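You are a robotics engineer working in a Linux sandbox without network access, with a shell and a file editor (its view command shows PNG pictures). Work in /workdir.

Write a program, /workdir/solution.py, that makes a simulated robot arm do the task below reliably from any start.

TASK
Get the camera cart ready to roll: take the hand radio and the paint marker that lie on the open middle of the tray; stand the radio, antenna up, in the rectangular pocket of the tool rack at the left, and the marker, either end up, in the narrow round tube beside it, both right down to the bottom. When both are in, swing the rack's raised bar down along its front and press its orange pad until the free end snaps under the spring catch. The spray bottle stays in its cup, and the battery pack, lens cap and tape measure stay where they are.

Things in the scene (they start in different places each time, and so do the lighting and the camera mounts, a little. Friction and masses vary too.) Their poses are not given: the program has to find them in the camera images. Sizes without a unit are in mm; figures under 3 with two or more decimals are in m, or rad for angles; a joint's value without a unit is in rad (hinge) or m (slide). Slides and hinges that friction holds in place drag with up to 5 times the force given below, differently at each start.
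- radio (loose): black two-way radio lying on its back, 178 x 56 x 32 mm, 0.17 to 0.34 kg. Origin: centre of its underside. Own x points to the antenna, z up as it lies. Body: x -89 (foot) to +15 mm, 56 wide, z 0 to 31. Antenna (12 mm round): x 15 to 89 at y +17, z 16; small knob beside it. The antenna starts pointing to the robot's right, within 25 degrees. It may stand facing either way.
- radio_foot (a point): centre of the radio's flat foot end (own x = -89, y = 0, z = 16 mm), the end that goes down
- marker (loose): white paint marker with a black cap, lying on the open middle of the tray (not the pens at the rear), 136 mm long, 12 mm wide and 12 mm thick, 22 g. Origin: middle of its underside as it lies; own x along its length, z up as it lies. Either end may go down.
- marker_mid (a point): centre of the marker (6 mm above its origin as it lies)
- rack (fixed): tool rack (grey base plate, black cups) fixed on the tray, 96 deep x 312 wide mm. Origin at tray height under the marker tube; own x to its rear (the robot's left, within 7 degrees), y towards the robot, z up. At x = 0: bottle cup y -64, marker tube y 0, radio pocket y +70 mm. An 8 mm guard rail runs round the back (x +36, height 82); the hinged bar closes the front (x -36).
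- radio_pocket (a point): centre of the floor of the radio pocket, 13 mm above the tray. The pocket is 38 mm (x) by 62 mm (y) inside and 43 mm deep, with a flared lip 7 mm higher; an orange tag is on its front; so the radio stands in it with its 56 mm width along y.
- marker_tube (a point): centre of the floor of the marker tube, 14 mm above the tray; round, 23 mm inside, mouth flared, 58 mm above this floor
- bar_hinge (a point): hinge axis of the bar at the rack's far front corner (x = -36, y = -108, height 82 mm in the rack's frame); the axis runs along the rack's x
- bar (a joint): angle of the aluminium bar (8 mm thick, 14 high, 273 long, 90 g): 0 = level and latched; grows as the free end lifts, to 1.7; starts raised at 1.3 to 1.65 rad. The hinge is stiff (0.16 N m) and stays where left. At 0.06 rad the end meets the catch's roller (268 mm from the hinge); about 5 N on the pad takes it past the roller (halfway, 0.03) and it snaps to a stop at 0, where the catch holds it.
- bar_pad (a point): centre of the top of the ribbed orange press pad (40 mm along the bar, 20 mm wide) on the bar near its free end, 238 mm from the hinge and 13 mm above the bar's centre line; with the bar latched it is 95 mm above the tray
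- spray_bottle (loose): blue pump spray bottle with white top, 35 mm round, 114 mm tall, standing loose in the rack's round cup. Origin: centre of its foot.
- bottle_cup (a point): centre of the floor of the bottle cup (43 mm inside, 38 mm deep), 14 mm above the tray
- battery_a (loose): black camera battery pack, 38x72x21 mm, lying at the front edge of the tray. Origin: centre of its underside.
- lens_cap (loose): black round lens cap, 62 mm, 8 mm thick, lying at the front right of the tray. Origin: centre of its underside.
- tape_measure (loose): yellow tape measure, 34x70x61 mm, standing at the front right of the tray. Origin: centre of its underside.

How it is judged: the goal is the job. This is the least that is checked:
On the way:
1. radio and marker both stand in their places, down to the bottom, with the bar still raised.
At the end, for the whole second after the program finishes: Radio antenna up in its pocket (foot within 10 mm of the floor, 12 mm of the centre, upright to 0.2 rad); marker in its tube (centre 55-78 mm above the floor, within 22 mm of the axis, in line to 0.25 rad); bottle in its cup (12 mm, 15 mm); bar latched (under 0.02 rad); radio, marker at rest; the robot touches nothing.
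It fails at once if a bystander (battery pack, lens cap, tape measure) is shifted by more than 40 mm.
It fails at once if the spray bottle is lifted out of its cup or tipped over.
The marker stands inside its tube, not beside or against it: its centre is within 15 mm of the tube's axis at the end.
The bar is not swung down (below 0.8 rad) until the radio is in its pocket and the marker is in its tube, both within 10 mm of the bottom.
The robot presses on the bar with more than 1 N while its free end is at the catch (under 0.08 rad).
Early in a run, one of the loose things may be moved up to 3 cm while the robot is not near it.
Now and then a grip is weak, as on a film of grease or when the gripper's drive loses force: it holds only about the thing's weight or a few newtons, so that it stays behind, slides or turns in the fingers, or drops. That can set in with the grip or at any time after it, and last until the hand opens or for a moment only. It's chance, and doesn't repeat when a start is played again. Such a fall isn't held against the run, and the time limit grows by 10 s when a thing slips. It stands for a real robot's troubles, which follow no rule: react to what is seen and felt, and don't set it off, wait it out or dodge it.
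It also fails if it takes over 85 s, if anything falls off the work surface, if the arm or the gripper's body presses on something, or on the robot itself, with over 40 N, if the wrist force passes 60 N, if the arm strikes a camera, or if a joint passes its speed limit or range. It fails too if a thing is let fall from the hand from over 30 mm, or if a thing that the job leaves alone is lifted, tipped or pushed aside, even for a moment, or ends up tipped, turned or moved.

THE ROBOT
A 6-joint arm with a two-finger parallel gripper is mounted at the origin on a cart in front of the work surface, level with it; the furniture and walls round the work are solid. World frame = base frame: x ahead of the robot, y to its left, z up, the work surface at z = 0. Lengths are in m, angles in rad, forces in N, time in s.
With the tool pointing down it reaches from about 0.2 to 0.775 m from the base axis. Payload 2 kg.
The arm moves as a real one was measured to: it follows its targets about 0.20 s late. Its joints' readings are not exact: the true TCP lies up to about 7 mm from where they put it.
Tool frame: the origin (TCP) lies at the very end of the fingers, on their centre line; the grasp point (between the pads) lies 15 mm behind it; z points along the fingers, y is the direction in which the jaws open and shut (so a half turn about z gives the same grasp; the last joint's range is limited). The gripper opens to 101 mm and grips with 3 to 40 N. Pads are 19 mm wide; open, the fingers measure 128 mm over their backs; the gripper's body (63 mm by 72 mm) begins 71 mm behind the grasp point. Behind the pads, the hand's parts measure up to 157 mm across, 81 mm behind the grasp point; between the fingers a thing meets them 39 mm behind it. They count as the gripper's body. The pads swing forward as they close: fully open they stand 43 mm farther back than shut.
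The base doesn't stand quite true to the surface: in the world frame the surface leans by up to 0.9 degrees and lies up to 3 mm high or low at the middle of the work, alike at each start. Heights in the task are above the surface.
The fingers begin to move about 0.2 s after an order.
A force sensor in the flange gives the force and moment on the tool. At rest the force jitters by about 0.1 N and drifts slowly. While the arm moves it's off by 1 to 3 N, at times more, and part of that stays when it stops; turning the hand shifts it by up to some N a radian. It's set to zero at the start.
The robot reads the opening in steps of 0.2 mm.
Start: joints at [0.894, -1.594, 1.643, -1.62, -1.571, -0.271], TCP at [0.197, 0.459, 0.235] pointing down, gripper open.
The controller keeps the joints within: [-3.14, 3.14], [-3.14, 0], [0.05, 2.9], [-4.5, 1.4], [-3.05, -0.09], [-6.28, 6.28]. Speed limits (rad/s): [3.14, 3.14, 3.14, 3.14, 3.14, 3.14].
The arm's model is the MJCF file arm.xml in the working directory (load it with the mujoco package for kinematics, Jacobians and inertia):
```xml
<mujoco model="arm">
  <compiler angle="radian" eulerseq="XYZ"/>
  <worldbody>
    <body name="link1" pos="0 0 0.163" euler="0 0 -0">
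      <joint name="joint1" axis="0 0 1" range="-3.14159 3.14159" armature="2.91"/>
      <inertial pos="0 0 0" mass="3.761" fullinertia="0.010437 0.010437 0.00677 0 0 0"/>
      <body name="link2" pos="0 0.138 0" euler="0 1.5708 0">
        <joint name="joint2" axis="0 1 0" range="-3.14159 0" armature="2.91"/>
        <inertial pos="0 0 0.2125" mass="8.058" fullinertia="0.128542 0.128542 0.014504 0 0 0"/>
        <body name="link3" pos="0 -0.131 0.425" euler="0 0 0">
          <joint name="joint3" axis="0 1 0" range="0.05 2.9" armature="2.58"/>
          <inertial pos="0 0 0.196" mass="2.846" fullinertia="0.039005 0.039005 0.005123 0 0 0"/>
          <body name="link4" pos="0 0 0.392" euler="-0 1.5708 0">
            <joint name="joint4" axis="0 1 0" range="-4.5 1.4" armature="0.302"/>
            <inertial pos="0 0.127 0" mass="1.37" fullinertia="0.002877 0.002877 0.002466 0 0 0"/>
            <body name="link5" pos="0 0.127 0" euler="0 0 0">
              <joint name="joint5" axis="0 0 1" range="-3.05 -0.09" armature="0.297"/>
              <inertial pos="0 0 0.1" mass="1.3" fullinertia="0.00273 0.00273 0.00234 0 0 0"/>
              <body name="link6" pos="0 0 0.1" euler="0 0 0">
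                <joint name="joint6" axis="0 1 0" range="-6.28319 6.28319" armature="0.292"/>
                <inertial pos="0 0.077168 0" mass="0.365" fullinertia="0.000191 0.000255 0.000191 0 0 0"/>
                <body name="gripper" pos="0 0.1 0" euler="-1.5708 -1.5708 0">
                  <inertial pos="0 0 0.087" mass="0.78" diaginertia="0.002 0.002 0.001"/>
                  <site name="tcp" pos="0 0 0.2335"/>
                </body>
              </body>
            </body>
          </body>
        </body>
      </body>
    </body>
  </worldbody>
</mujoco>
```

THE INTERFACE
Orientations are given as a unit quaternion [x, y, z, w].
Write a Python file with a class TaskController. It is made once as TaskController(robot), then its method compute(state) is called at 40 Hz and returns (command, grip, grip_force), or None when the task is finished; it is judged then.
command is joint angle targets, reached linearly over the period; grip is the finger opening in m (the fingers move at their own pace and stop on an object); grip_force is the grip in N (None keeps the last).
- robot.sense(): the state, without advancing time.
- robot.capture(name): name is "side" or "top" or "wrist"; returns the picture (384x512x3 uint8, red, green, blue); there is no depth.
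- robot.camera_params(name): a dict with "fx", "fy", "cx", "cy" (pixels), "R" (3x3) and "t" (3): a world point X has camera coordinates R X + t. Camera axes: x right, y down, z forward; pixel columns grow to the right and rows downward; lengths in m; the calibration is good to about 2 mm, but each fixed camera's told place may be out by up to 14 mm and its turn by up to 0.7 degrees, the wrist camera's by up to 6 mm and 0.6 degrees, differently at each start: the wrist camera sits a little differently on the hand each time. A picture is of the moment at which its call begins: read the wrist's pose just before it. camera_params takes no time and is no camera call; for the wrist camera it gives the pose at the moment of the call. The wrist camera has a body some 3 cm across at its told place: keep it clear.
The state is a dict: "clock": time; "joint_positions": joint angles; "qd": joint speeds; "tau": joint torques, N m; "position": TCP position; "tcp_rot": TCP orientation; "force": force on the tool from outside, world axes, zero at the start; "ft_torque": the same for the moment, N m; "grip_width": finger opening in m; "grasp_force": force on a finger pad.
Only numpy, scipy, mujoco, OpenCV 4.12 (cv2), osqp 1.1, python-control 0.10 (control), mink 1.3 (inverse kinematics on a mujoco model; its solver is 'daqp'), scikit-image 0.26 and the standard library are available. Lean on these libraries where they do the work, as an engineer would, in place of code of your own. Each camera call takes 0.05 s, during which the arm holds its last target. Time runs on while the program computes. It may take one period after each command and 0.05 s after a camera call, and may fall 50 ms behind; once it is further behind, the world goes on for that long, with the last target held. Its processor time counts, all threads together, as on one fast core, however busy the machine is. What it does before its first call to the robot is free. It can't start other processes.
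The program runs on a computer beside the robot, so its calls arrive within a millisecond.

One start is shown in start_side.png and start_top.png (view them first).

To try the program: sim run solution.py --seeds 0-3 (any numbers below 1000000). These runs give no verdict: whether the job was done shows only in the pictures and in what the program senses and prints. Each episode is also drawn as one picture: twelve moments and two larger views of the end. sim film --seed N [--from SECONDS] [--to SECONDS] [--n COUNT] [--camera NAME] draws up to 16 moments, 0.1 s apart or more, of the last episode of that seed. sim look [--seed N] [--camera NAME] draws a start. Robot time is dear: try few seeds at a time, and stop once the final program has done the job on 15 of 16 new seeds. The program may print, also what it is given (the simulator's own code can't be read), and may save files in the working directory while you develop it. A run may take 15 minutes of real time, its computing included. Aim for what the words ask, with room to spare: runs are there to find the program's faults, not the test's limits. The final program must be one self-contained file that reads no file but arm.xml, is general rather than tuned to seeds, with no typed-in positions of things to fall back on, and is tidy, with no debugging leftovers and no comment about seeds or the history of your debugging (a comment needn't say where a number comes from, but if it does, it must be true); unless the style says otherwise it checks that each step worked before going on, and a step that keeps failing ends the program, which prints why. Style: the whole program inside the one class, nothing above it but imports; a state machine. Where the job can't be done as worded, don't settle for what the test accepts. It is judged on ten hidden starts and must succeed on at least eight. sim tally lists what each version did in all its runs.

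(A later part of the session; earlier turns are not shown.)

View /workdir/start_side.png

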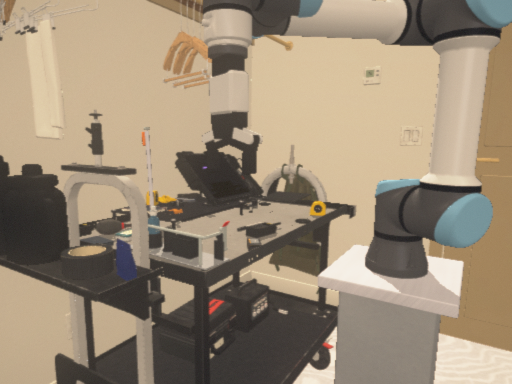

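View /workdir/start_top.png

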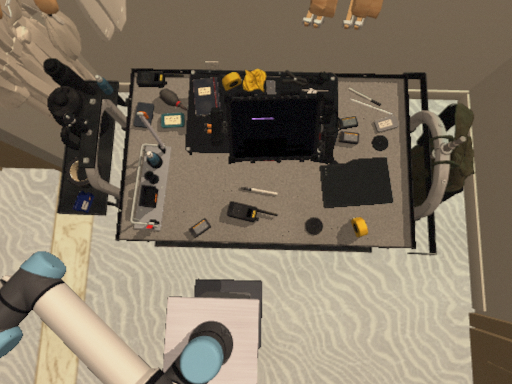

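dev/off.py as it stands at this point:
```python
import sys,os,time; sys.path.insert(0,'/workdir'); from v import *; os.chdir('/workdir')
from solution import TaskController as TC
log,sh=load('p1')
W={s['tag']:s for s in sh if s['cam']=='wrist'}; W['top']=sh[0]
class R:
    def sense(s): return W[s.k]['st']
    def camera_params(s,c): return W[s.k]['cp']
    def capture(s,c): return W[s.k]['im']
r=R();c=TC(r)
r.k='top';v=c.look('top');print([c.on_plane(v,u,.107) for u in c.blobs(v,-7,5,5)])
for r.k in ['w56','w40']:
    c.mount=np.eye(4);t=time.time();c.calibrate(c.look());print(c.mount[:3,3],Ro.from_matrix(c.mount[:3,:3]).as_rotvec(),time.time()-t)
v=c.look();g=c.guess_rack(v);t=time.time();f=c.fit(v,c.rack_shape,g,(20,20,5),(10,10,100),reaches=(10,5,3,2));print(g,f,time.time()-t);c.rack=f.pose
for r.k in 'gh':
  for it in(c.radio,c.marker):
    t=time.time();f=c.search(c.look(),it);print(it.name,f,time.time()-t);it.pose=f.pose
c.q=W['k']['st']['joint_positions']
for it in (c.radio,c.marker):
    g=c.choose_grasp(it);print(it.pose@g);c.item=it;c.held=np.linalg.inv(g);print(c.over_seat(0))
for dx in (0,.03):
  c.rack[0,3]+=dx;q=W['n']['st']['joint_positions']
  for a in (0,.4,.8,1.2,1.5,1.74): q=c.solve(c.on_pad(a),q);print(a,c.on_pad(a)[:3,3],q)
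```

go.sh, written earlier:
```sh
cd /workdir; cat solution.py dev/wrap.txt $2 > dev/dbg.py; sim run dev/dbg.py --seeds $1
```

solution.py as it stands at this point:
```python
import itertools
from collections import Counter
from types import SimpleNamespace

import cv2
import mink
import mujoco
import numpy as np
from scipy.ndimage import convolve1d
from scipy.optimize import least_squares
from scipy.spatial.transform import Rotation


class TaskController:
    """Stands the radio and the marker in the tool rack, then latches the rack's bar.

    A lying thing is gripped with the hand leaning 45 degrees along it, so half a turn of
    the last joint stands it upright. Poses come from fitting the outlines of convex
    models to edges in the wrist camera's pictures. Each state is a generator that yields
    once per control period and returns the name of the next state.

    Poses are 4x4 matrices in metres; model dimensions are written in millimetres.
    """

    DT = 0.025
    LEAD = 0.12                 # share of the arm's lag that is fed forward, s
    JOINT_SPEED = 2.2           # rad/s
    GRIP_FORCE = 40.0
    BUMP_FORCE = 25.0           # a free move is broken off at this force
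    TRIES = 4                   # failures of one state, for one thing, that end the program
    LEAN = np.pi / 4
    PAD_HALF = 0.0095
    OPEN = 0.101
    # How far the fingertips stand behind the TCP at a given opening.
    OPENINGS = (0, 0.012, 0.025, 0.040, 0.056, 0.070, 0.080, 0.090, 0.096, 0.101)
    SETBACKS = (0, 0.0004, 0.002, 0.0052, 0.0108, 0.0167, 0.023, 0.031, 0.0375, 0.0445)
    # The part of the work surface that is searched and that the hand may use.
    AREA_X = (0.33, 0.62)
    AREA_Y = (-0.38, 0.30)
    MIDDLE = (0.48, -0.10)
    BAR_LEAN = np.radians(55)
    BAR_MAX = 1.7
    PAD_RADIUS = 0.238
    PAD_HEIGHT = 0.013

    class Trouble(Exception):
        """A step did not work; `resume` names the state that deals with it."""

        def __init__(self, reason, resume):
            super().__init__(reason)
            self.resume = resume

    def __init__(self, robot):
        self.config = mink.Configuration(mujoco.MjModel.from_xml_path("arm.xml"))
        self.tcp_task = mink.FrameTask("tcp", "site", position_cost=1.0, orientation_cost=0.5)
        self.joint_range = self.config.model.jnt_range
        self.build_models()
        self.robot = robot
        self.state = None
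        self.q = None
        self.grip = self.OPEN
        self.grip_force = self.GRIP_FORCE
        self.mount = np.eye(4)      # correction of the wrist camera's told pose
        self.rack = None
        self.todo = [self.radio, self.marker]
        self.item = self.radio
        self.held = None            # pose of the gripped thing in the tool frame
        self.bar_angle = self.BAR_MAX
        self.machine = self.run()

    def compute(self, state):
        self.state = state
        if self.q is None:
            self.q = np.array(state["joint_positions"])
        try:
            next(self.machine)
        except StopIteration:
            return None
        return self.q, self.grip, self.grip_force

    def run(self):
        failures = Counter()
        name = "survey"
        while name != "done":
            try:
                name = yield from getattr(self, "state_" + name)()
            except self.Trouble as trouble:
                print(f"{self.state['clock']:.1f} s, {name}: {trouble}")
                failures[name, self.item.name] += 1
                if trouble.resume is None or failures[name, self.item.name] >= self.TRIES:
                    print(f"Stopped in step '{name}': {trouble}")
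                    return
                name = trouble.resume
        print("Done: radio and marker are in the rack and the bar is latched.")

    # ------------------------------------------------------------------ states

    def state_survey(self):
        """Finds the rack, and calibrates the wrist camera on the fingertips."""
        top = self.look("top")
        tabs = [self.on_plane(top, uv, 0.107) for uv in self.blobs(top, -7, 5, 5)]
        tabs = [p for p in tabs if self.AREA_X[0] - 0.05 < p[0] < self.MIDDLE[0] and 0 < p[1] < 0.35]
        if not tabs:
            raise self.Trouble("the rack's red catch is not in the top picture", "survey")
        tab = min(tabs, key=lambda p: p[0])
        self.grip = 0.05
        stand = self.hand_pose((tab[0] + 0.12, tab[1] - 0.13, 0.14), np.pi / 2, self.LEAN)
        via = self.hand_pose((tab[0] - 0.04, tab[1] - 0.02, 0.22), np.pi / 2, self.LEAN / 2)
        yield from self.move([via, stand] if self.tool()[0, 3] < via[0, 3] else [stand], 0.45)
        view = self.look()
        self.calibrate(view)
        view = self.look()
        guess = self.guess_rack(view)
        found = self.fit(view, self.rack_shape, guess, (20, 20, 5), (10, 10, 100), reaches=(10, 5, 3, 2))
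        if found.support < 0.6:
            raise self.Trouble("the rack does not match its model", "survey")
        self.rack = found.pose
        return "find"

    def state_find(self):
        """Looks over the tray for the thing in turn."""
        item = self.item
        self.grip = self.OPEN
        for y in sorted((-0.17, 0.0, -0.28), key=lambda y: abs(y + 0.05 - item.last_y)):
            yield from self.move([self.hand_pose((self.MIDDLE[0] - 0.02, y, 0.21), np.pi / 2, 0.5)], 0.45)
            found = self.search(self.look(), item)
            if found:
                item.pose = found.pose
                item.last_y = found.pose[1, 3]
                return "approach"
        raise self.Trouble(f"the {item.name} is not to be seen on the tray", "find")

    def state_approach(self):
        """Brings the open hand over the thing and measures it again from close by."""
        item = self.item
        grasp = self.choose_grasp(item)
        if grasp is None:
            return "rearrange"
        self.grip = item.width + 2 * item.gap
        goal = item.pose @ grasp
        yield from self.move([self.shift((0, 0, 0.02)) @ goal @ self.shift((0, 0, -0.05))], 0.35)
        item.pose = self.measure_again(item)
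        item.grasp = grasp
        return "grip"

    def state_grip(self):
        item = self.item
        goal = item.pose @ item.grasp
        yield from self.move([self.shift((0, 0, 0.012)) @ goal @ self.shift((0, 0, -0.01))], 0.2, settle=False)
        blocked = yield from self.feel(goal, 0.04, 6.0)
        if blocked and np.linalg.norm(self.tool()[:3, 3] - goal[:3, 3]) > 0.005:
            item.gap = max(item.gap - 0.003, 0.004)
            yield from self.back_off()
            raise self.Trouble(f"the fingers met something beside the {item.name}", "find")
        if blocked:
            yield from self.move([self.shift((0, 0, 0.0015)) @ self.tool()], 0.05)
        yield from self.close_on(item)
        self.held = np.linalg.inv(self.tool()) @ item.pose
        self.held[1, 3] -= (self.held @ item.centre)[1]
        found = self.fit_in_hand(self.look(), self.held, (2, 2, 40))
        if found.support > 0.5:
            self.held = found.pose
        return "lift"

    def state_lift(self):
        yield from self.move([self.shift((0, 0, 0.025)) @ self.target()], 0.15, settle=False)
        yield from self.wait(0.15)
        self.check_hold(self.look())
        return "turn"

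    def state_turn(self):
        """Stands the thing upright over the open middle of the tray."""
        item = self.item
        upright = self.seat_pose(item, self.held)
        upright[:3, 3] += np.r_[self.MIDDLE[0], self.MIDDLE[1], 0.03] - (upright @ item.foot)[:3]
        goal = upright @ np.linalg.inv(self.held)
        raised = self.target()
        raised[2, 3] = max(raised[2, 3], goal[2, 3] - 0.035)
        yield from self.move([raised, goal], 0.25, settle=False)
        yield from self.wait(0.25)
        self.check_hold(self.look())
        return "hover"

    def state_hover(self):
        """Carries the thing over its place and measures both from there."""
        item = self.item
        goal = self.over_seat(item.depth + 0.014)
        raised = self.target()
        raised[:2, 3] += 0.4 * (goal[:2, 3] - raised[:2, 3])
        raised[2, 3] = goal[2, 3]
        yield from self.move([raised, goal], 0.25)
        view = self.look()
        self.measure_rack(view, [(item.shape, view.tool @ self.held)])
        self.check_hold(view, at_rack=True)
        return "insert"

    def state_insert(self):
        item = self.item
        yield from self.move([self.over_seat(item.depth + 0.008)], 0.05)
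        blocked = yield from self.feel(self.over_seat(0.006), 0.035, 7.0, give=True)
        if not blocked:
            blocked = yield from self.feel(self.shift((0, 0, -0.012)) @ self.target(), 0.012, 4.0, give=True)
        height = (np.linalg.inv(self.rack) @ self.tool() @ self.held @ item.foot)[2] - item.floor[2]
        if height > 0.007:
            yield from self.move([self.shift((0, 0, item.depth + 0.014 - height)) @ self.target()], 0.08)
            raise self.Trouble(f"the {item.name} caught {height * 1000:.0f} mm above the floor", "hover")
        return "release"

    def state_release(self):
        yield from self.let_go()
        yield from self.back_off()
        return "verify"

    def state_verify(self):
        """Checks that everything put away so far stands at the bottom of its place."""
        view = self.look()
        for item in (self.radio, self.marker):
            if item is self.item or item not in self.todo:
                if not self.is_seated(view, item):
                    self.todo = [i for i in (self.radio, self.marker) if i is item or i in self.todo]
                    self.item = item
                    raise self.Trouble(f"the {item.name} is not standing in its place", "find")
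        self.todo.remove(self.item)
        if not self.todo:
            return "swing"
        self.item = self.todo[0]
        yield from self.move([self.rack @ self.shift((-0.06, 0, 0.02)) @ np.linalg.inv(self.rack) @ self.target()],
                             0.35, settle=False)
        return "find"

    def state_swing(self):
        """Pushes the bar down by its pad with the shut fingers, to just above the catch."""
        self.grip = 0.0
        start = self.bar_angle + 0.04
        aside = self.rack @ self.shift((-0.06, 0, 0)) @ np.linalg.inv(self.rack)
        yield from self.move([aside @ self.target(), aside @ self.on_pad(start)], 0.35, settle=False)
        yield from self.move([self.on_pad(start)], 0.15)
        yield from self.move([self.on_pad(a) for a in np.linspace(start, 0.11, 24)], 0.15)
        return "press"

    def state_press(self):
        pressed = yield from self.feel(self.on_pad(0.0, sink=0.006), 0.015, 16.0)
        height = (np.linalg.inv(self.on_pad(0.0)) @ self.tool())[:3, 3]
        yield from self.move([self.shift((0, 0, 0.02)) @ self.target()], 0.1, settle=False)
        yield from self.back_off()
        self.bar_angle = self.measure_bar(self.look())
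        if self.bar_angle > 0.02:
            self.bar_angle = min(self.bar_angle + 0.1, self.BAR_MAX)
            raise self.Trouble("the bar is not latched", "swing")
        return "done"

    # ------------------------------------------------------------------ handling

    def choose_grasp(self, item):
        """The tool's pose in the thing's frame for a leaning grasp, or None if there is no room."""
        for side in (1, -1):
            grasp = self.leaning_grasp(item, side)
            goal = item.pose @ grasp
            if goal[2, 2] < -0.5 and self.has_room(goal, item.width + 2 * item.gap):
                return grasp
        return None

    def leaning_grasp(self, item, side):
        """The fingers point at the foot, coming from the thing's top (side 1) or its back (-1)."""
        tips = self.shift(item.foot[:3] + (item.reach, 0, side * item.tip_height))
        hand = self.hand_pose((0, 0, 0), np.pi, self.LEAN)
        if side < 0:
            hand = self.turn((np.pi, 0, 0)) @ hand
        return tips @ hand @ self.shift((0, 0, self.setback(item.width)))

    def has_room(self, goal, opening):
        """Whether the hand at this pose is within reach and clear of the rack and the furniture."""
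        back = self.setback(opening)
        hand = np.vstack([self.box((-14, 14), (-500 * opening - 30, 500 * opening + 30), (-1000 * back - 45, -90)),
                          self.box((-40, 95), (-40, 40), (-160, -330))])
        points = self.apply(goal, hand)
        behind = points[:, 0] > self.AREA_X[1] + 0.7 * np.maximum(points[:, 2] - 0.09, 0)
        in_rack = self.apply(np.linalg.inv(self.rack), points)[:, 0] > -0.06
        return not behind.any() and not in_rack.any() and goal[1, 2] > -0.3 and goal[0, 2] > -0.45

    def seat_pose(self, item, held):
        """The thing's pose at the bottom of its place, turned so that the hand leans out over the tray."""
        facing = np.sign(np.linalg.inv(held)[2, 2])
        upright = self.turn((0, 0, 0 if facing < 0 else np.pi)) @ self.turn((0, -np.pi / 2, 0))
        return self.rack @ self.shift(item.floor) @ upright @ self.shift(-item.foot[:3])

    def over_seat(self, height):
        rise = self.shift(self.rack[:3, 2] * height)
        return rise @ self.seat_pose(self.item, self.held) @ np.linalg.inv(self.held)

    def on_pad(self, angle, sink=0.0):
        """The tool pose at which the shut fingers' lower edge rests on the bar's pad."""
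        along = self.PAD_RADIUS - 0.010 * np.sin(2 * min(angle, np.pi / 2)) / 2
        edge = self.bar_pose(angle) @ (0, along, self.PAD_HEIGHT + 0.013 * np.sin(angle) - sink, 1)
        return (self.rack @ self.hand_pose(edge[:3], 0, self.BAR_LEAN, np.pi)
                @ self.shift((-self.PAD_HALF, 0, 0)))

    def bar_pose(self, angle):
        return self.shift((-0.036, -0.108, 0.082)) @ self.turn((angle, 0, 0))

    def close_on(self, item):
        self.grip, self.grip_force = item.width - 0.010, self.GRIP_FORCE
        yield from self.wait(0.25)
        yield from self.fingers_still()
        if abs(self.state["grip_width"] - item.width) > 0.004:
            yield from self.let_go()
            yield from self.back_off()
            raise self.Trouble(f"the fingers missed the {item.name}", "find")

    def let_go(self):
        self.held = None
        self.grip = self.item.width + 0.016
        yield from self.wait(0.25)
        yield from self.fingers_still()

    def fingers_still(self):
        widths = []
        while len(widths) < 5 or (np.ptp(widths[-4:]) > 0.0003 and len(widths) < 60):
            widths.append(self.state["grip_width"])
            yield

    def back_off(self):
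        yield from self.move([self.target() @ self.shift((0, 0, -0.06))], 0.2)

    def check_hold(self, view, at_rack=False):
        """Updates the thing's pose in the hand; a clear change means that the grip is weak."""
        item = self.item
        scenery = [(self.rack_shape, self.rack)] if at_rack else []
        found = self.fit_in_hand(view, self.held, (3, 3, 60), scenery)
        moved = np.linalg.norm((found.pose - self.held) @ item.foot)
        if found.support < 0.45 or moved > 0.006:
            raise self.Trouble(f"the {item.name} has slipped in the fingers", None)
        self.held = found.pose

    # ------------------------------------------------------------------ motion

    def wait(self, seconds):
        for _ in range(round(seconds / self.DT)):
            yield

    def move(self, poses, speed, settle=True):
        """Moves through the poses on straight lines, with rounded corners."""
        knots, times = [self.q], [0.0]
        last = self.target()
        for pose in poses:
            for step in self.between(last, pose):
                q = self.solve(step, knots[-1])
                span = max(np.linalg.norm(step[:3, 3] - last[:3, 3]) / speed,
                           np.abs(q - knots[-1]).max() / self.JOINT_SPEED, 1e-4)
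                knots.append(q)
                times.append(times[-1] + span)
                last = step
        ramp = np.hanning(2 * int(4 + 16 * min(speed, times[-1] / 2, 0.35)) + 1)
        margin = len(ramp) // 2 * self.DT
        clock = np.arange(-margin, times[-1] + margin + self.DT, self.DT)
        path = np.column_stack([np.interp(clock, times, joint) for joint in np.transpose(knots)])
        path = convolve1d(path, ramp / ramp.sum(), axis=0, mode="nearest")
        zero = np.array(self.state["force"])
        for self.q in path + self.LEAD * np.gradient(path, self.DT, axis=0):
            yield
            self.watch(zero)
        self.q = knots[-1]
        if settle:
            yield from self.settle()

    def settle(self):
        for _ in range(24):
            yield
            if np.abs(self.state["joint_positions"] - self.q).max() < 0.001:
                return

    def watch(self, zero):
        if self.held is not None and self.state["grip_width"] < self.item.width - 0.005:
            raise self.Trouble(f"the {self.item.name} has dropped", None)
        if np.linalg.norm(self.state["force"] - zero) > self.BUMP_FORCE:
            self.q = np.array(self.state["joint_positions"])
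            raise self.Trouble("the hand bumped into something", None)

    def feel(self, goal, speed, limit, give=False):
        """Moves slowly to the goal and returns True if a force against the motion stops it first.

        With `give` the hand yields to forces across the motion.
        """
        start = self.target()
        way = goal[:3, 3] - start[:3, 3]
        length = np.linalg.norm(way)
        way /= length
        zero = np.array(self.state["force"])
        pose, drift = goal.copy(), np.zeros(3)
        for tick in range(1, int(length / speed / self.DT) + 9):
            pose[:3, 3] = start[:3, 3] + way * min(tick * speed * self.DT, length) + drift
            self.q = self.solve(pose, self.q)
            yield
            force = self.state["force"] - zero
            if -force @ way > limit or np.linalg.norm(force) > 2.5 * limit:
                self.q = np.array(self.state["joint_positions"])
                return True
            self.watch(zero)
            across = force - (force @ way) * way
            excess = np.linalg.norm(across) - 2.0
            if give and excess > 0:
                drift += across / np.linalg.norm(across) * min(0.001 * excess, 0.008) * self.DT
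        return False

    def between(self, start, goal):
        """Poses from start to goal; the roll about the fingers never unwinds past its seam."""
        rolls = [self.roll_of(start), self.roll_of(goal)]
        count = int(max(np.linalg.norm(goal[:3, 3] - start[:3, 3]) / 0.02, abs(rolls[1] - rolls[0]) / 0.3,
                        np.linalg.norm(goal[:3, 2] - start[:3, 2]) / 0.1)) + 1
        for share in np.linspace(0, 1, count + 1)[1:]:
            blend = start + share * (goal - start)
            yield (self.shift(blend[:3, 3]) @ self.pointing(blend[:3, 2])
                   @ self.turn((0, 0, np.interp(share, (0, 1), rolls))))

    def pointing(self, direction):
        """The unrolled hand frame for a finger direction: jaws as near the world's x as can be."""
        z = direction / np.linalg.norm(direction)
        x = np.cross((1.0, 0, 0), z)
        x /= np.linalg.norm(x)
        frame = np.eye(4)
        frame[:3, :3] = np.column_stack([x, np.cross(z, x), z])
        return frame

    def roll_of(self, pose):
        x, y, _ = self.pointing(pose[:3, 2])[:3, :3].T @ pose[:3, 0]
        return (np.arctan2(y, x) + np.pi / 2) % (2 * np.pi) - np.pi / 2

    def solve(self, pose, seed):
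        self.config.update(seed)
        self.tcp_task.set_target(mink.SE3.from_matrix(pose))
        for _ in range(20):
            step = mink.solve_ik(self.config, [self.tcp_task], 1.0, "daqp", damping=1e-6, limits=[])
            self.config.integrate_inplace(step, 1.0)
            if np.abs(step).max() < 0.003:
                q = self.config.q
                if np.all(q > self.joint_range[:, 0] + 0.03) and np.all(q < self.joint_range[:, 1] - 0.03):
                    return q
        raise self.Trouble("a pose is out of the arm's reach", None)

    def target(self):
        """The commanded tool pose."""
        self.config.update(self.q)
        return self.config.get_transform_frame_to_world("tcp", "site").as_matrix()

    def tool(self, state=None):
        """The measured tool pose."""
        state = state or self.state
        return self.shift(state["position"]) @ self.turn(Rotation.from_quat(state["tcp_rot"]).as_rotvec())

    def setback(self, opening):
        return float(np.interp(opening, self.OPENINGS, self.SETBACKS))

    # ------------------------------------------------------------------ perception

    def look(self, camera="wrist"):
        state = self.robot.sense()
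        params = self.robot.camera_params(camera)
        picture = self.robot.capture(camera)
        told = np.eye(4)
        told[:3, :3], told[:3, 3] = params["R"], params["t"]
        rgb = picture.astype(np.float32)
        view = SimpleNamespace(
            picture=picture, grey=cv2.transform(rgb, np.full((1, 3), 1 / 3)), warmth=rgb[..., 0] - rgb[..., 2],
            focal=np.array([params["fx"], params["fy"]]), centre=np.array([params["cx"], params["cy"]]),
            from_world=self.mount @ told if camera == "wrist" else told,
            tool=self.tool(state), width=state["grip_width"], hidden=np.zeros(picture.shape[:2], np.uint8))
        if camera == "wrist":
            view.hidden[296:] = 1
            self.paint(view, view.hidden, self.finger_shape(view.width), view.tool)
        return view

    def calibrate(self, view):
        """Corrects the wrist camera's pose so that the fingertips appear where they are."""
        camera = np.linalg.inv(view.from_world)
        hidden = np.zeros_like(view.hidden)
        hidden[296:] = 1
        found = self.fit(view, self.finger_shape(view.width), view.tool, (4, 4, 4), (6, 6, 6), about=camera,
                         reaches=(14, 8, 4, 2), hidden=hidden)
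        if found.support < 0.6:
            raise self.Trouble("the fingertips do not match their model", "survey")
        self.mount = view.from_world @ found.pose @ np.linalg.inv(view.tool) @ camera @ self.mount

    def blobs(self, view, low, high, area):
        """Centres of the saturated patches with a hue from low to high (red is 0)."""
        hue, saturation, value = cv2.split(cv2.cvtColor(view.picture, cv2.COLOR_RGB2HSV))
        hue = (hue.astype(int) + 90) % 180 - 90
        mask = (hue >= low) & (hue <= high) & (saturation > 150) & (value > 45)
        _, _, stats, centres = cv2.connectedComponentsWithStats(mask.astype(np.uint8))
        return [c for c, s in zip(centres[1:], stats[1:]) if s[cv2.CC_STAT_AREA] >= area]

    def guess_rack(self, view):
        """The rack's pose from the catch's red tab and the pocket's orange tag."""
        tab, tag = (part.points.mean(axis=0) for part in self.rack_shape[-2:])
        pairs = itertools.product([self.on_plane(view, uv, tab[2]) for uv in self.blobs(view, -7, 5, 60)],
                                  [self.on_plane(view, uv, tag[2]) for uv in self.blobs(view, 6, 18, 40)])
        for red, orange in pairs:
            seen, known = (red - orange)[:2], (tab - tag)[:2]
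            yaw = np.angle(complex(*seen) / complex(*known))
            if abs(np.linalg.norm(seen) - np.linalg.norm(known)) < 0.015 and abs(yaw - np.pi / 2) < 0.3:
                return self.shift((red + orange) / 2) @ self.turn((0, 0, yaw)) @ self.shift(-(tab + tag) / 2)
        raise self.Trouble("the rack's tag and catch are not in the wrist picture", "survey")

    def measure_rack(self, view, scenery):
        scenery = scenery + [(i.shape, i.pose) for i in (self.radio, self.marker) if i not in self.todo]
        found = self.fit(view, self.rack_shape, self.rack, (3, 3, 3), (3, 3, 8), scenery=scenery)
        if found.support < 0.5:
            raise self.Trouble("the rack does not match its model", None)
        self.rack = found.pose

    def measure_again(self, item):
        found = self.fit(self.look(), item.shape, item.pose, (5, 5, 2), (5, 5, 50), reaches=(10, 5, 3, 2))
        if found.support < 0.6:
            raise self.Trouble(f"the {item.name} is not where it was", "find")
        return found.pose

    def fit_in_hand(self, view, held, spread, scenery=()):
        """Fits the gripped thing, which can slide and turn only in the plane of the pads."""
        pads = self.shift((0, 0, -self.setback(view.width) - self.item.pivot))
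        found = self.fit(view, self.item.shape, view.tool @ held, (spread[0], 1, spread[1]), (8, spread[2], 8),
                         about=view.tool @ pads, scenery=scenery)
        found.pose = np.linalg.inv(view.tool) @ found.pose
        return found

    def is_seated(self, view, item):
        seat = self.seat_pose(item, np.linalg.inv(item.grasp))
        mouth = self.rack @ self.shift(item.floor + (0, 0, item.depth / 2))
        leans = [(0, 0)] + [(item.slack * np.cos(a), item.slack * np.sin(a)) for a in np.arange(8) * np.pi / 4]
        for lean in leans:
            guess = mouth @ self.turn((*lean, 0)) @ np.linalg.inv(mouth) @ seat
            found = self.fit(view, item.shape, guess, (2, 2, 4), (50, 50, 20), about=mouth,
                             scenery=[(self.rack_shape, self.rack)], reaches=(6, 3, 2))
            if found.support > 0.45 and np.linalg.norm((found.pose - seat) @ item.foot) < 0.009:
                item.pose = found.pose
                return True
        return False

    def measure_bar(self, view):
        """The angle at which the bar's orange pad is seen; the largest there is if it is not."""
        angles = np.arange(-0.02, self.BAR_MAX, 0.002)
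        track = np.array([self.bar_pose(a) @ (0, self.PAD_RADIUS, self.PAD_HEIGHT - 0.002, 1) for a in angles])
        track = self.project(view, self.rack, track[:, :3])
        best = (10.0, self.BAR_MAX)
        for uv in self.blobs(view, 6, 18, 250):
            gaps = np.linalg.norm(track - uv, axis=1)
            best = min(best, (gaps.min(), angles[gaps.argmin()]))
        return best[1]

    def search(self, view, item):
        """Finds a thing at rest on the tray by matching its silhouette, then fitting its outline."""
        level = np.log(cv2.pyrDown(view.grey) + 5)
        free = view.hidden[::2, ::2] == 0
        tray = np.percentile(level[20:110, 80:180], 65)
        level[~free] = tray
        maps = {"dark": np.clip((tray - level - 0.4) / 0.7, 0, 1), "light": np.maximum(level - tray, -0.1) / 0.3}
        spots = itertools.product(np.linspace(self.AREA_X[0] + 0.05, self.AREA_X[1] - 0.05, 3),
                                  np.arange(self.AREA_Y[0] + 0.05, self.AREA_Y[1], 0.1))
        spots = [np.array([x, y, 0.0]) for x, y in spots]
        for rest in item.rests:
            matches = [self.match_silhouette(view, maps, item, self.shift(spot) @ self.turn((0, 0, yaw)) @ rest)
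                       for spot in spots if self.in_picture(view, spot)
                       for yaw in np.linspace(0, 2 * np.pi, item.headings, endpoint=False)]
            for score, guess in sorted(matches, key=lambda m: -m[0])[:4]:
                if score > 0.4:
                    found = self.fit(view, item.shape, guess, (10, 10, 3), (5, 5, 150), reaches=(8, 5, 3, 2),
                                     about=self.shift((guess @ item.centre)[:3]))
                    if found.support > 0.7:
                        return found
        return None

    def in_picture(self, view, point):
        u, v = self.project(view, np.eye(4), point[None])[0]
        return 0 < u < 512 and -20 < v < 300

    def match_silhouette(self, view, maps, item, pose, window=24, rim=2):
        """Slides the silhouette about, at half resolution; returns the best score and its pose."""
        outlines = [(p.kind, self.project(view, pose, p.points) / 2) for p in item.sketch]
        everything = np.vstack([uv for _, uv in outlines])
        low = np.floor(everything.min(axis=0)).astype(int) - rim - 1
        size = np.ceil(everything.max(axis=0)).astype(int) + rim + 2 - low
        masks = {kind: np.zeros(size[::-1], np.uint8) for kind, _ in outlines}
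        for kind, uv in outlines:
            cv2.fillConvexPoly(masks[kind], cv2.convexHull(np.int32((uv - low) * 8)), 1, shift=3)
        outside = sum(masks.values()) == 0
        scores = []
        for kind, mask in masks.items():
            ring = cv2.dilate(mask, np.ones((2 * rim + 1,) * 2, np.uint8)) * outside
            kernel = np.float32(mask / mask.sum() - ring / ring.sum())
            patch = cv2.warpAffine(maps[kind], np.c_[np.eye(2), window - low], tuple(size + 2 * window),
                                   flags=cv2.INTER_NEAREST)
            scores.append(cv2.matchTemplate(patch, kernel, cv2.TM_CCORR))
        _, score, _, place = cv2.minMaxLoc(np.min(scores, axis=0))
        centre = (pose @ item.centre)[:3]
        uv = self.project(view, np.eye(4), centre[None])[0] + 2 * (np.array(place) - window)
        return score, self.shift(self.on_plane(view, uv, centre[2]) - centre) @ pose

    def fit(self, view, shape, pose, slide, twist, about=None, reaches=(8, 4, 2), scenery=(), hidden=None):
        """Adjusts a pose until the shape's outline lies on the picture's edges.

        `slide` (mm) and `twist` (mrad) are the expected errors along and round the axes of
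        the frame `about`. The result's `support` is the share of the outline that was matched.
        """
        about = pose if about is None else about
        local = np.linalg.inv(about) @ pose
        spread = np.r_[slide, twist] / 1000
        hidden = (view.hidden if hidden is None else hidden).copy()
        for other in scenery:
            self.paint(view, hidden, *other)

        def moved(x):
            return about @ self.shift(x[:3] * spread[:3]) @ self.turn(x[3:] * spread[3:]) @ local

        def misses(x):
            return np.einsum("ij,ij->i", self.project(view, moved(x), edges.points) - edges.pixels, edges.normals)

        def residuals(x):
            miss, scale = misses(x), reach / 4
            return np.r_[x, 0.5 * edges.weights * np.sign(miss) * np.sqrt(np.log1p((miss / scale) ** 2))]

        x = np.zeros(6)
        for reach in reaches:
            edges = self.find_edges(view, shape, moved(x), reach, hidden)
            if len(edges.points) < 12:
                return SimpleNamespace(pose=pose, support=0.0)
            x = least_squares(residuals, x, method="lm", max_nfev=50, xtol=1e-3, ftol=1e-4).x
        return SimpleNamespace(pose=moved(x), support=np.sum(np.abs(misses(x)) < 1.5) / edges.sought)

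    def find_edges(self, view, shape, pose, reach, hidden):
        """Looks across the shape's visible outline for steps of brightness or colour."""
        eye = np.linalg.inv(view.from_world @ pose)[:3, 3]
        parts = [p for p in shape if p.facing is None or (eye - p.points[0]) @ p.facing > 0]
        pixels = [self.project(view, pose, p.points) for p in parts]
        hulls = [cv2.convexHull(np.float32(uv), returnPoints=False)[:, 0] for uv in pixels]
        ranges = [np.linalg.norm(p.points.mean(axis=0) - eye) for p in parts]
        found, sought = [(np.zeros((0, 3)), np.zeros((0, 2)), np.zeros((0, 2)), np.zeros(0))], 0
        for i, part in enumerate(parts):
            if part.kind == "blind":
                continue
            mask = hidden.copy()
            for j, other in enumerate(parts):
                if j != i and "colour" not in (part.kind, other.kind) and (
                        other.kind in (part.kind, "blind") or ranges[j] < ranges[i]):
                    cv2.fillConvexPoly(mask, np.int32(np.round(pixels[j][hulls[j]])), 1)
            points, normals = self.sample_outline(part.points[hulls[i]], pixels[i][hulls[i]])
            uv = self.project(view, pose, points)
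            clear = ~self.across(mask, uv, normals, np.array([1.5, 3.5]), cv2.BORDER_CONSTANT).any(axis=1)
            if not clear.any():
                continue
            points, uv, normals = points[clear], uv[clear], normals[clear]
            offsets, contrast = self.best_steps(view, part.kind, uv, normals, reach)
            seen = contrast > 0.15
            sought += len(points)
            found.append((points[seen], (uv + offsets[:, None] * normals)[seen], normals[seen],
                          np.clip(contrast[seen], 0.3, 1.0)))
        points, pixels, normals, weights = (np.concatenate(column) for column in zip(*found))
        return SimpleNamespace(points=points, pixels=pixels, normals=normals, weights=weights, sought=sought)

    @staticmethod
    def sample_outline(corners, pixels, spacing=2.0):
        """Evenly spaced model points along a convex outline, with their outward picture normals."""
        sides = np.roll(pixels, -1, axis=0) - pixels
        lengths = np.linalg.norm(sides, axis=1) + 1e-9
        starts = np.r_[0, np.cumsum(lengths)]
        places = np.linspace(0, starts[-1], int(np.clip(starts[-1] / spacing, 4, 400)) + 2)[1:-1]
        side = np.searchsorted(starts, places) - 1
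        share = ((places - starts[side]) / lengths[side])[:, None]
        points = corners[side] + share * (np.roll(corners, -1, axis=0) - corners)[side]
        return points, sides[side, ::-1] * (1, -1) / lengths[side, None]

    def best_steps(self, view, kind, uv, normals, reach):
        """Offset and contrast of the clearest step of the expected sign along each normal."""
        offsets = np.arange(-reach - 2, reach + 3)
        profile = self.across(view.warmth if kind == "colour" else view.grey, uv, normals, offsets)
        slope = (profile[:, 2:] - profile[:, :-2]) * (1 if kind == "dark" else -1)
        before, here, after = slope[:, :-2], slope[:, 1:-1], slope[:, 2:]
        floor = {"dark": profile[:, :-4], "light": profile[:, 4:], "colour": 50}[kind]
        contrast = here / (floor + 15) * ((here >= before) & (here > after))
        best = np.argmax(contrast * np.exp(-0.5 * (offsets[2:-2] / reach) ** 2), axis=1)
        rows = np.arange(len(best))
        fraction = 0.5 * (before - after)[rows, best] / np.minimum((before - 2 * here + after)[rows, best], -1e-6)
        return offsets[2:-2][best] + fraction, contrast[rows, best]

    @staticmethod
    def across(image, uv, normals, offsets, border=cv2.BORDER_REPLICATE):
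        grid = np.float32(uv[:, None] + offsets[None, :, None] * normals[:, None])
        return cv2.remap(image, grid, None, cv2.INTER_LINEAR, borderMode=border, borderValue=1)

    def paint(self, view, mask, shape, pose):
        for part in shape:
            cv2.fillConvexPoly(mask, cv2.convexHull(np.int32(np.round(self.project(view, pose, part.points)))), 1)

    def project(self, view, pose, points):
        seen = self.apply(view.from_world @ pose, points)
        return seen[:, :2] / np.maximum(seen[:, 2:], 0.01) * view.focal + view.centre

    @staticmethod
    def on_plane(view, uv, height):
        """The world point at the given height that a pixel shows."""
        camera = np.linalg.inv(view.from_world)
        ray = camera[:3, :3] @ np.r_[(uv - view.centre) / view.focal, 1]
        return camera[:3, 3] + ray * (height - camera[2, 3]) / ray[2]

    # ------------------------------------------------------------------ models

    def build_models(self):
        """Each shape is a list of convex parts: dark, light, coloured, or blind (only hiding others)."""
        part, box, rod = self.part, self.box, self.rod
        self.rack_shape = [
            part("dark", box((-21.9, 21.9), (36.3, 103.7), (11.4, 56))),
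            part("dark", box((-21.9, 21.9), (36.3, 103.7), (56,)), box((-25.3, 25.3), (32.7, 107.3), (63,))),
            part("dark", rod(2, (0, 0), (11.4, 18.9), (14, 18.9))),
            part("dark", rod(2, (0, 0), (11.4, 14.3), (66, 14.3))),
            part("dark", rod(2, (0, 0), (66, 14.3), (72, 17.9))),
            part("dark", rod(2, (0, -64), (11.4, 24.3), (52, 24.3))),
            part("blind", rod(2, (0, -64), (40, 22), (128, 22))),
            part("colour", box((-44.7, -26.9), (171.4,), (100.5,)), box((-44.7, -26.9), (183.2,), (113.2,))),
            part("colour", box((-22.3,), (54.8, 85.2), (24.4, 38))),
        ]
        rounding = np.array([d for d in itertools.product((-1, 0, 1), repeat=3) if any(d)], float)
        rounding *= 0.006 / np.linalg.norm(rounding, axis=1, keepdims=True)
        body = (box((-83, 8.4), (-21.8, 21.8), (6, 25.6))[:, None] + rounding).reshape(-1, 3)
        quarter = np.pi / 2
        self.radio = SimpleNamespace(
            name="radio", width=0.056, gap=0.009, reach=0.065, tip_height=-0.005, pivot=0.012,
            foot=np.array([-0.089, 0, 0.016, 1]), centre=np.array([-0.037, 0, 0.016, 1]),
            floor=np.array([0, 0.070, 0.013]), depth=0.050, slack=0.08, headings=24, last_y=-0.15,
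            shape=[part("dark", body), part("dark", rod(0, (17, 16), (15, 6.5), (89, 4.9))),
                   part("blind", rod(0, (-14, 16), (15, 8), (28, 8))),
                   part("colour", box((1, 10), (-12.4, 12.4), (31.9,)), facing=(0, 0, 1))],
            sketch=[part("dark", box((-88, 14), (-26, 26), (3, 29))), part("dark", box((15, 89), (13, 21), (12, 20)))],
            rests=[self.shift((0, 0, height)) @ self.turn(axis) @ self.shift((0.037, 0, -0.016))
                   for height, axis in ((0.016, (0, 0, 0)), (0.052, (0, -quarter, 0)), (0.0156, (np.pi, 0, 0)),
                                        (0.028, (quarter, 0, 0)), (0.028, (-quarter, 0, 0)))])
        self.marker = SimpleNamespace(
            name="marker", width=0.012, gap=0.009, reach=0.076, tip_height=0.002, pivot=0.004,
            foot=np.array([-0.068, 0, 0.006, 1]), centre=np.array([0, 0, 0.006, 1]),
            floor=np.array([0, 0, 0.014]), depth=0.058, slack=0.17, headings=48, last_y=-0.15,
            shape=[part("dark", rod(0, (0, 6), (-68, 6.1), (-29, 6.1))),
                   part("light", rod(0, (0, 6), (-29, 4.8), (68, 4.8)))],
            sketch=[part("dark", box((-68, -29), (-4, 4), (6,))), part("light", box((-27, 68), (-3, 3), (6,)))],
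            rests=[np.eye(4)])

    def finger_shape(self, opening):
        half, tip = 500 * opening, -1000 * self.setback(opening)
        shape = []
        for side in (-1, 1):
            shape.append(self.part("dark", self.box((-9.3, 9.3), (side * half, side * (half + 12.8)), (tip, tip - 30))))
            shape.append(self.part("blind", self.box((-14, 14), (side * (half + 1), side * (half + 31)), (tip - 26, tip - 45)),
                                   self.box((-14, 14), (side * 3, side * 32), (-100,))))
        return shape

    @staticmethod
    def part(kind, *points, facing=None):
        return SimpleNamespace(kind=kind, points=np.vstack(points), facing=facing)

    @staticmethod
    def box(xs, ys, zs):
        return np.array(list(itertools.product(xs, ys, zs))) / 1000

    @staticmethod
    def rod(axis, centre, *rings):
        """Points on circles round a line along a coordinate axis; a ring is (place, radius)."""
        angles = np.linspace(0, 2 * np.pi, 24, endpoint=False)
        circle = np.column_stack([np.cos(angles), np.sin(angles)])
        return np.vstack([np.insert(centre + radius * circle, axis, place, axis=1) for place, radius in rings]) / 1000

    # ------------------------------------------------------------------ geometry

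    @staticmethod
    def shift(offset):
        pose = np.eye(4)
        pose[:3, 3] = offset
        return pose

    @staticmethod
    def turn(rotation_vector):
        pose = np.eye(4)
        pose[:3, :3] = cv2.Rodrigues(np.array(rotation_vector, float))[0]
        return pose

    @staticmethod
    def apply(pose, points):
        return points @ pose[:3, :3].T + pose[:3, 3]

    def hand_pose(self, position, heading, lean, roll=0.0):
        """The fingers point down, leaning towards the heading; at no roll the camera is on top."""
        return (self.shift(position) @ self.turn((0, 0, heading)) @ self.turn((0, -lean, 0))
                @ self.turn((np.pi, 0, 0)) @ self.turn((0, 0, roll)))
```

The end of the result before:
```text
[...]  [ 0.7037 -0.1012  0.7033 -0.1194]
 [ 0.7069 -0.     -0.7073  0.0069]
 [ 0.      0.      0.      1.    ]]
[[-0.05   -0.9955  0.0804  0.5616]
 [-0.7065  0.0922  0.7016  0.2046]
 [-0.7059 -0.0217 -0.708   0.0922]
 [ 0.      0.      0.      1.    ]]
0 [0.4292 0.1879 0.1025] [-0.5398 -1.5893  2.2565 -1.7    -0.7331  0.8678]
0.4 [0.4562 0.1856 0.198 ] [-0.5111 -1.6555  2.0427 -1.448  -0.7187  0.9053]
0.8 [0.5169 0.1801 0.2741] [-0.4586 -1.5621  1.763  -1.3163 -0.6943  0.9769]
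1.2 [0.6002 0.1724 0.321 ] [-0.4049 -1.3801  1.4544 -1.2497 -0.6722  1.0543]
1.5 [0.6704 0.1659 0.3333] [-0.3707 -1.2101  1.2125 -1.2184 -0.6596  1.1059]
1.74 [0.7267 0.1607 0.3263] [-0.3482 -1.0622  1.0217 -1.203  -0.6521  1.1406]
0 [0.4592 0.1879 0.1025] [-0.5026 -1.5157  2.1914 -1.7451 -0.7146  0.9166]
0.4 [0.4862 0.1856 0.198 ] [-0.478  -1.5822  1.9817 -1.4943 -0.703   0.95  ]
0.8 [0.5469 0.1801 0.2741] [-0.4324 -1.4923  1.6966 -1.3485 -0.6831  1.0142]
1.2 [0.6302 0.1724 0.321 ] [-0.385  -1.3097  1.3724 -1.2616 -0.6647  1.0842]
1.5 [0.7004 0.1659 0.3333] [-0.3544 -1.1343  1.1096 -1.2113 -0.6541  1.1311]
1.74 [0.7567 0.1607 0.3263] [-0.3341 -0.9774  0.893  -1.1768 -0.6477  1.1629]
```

```bash
cd /workdir; python - <<'E'
s=open('solution.py').read()
old=s[s.index("        spots = [np.array([x, y, 0.0]) for x, y in spots]"):s.index("            for score, guess in sorted(matches")]
s=s.replace(old,'''        spots = [spot for spot in (np.array([x, y, 0.0]) for x, y in spots) if self.in_picture(view, spot)]
        yaws = sorted(np.arange(item.headings) * 2 * np.pi / item.headings, key=np.sin)
        usual = item.headings // 5      # the headings nearest the robot's right are tried first
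        for rest, headings in itertools.product(item.rests, (yaws[:usual], yaws[usual:])):
            matches = [self.match_silhouette(view, maps, item, self.shift(spot) @ self.turn((0, 0, yaw)) @ rest)
                       for spot in spots for yaw in headings]
''')
s=s.replace("        self.config = mink","        cv2.setNumThreads(1)\n        self.config = mink",1)
s=s.replace("headings=24","headings=25").replace("headings=48","headings=45")
s=s.replace("(3, 3, 3), (3, 3, 8), scenery","(3, 3, 3), (6, 6, 8), scenery")
open('solution.py','w').write(s)
E
cd dev; python off.py | grep support; sh go.sh 2
```

```text
       [ 0.    ,  0.    ,  0.    ,  1.    ]]), support=np.float64(0.9892761394101877)) 0.079010009765625
       [ 0.    ,  0.    ,  0.    ,  1.    ]]), support=np.float64(1.0)) 0.2150259017944336
       [ 0.    ,  0.    ,  0.    ,  1.    ]]), support=np.float64(1.0)) 0.2423701286315918
       [ 0.    ,  0.    ,  0.    ,  1.    ]]), support=np.float64(1.0)) 0.24063992500305176
       [ 0.    ,  0.    ,  0.    ,  1.    ]]), support=np.float64(0.9919354838709677)) 0.281588077545166
seed 2: ran (7.7 s)
  peaks (forces smoothed over 0.04 s; joint_speed as a share of its limit): {'wrist_N': 30.98, 'joint_speed': 0.7}
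  printed:
    6.4 s, lift: the hand bumped into something
    Stopped in step 'lift': the hand bumped into something
    survey 0.0, find 2.0, approach 3.3, grip 4.4, lift 6.2
    /workdir/dev/r_1799217905012.pkl
seed 2 drawn, picture: /workdir/pics/film_4_2.png
1 run
```

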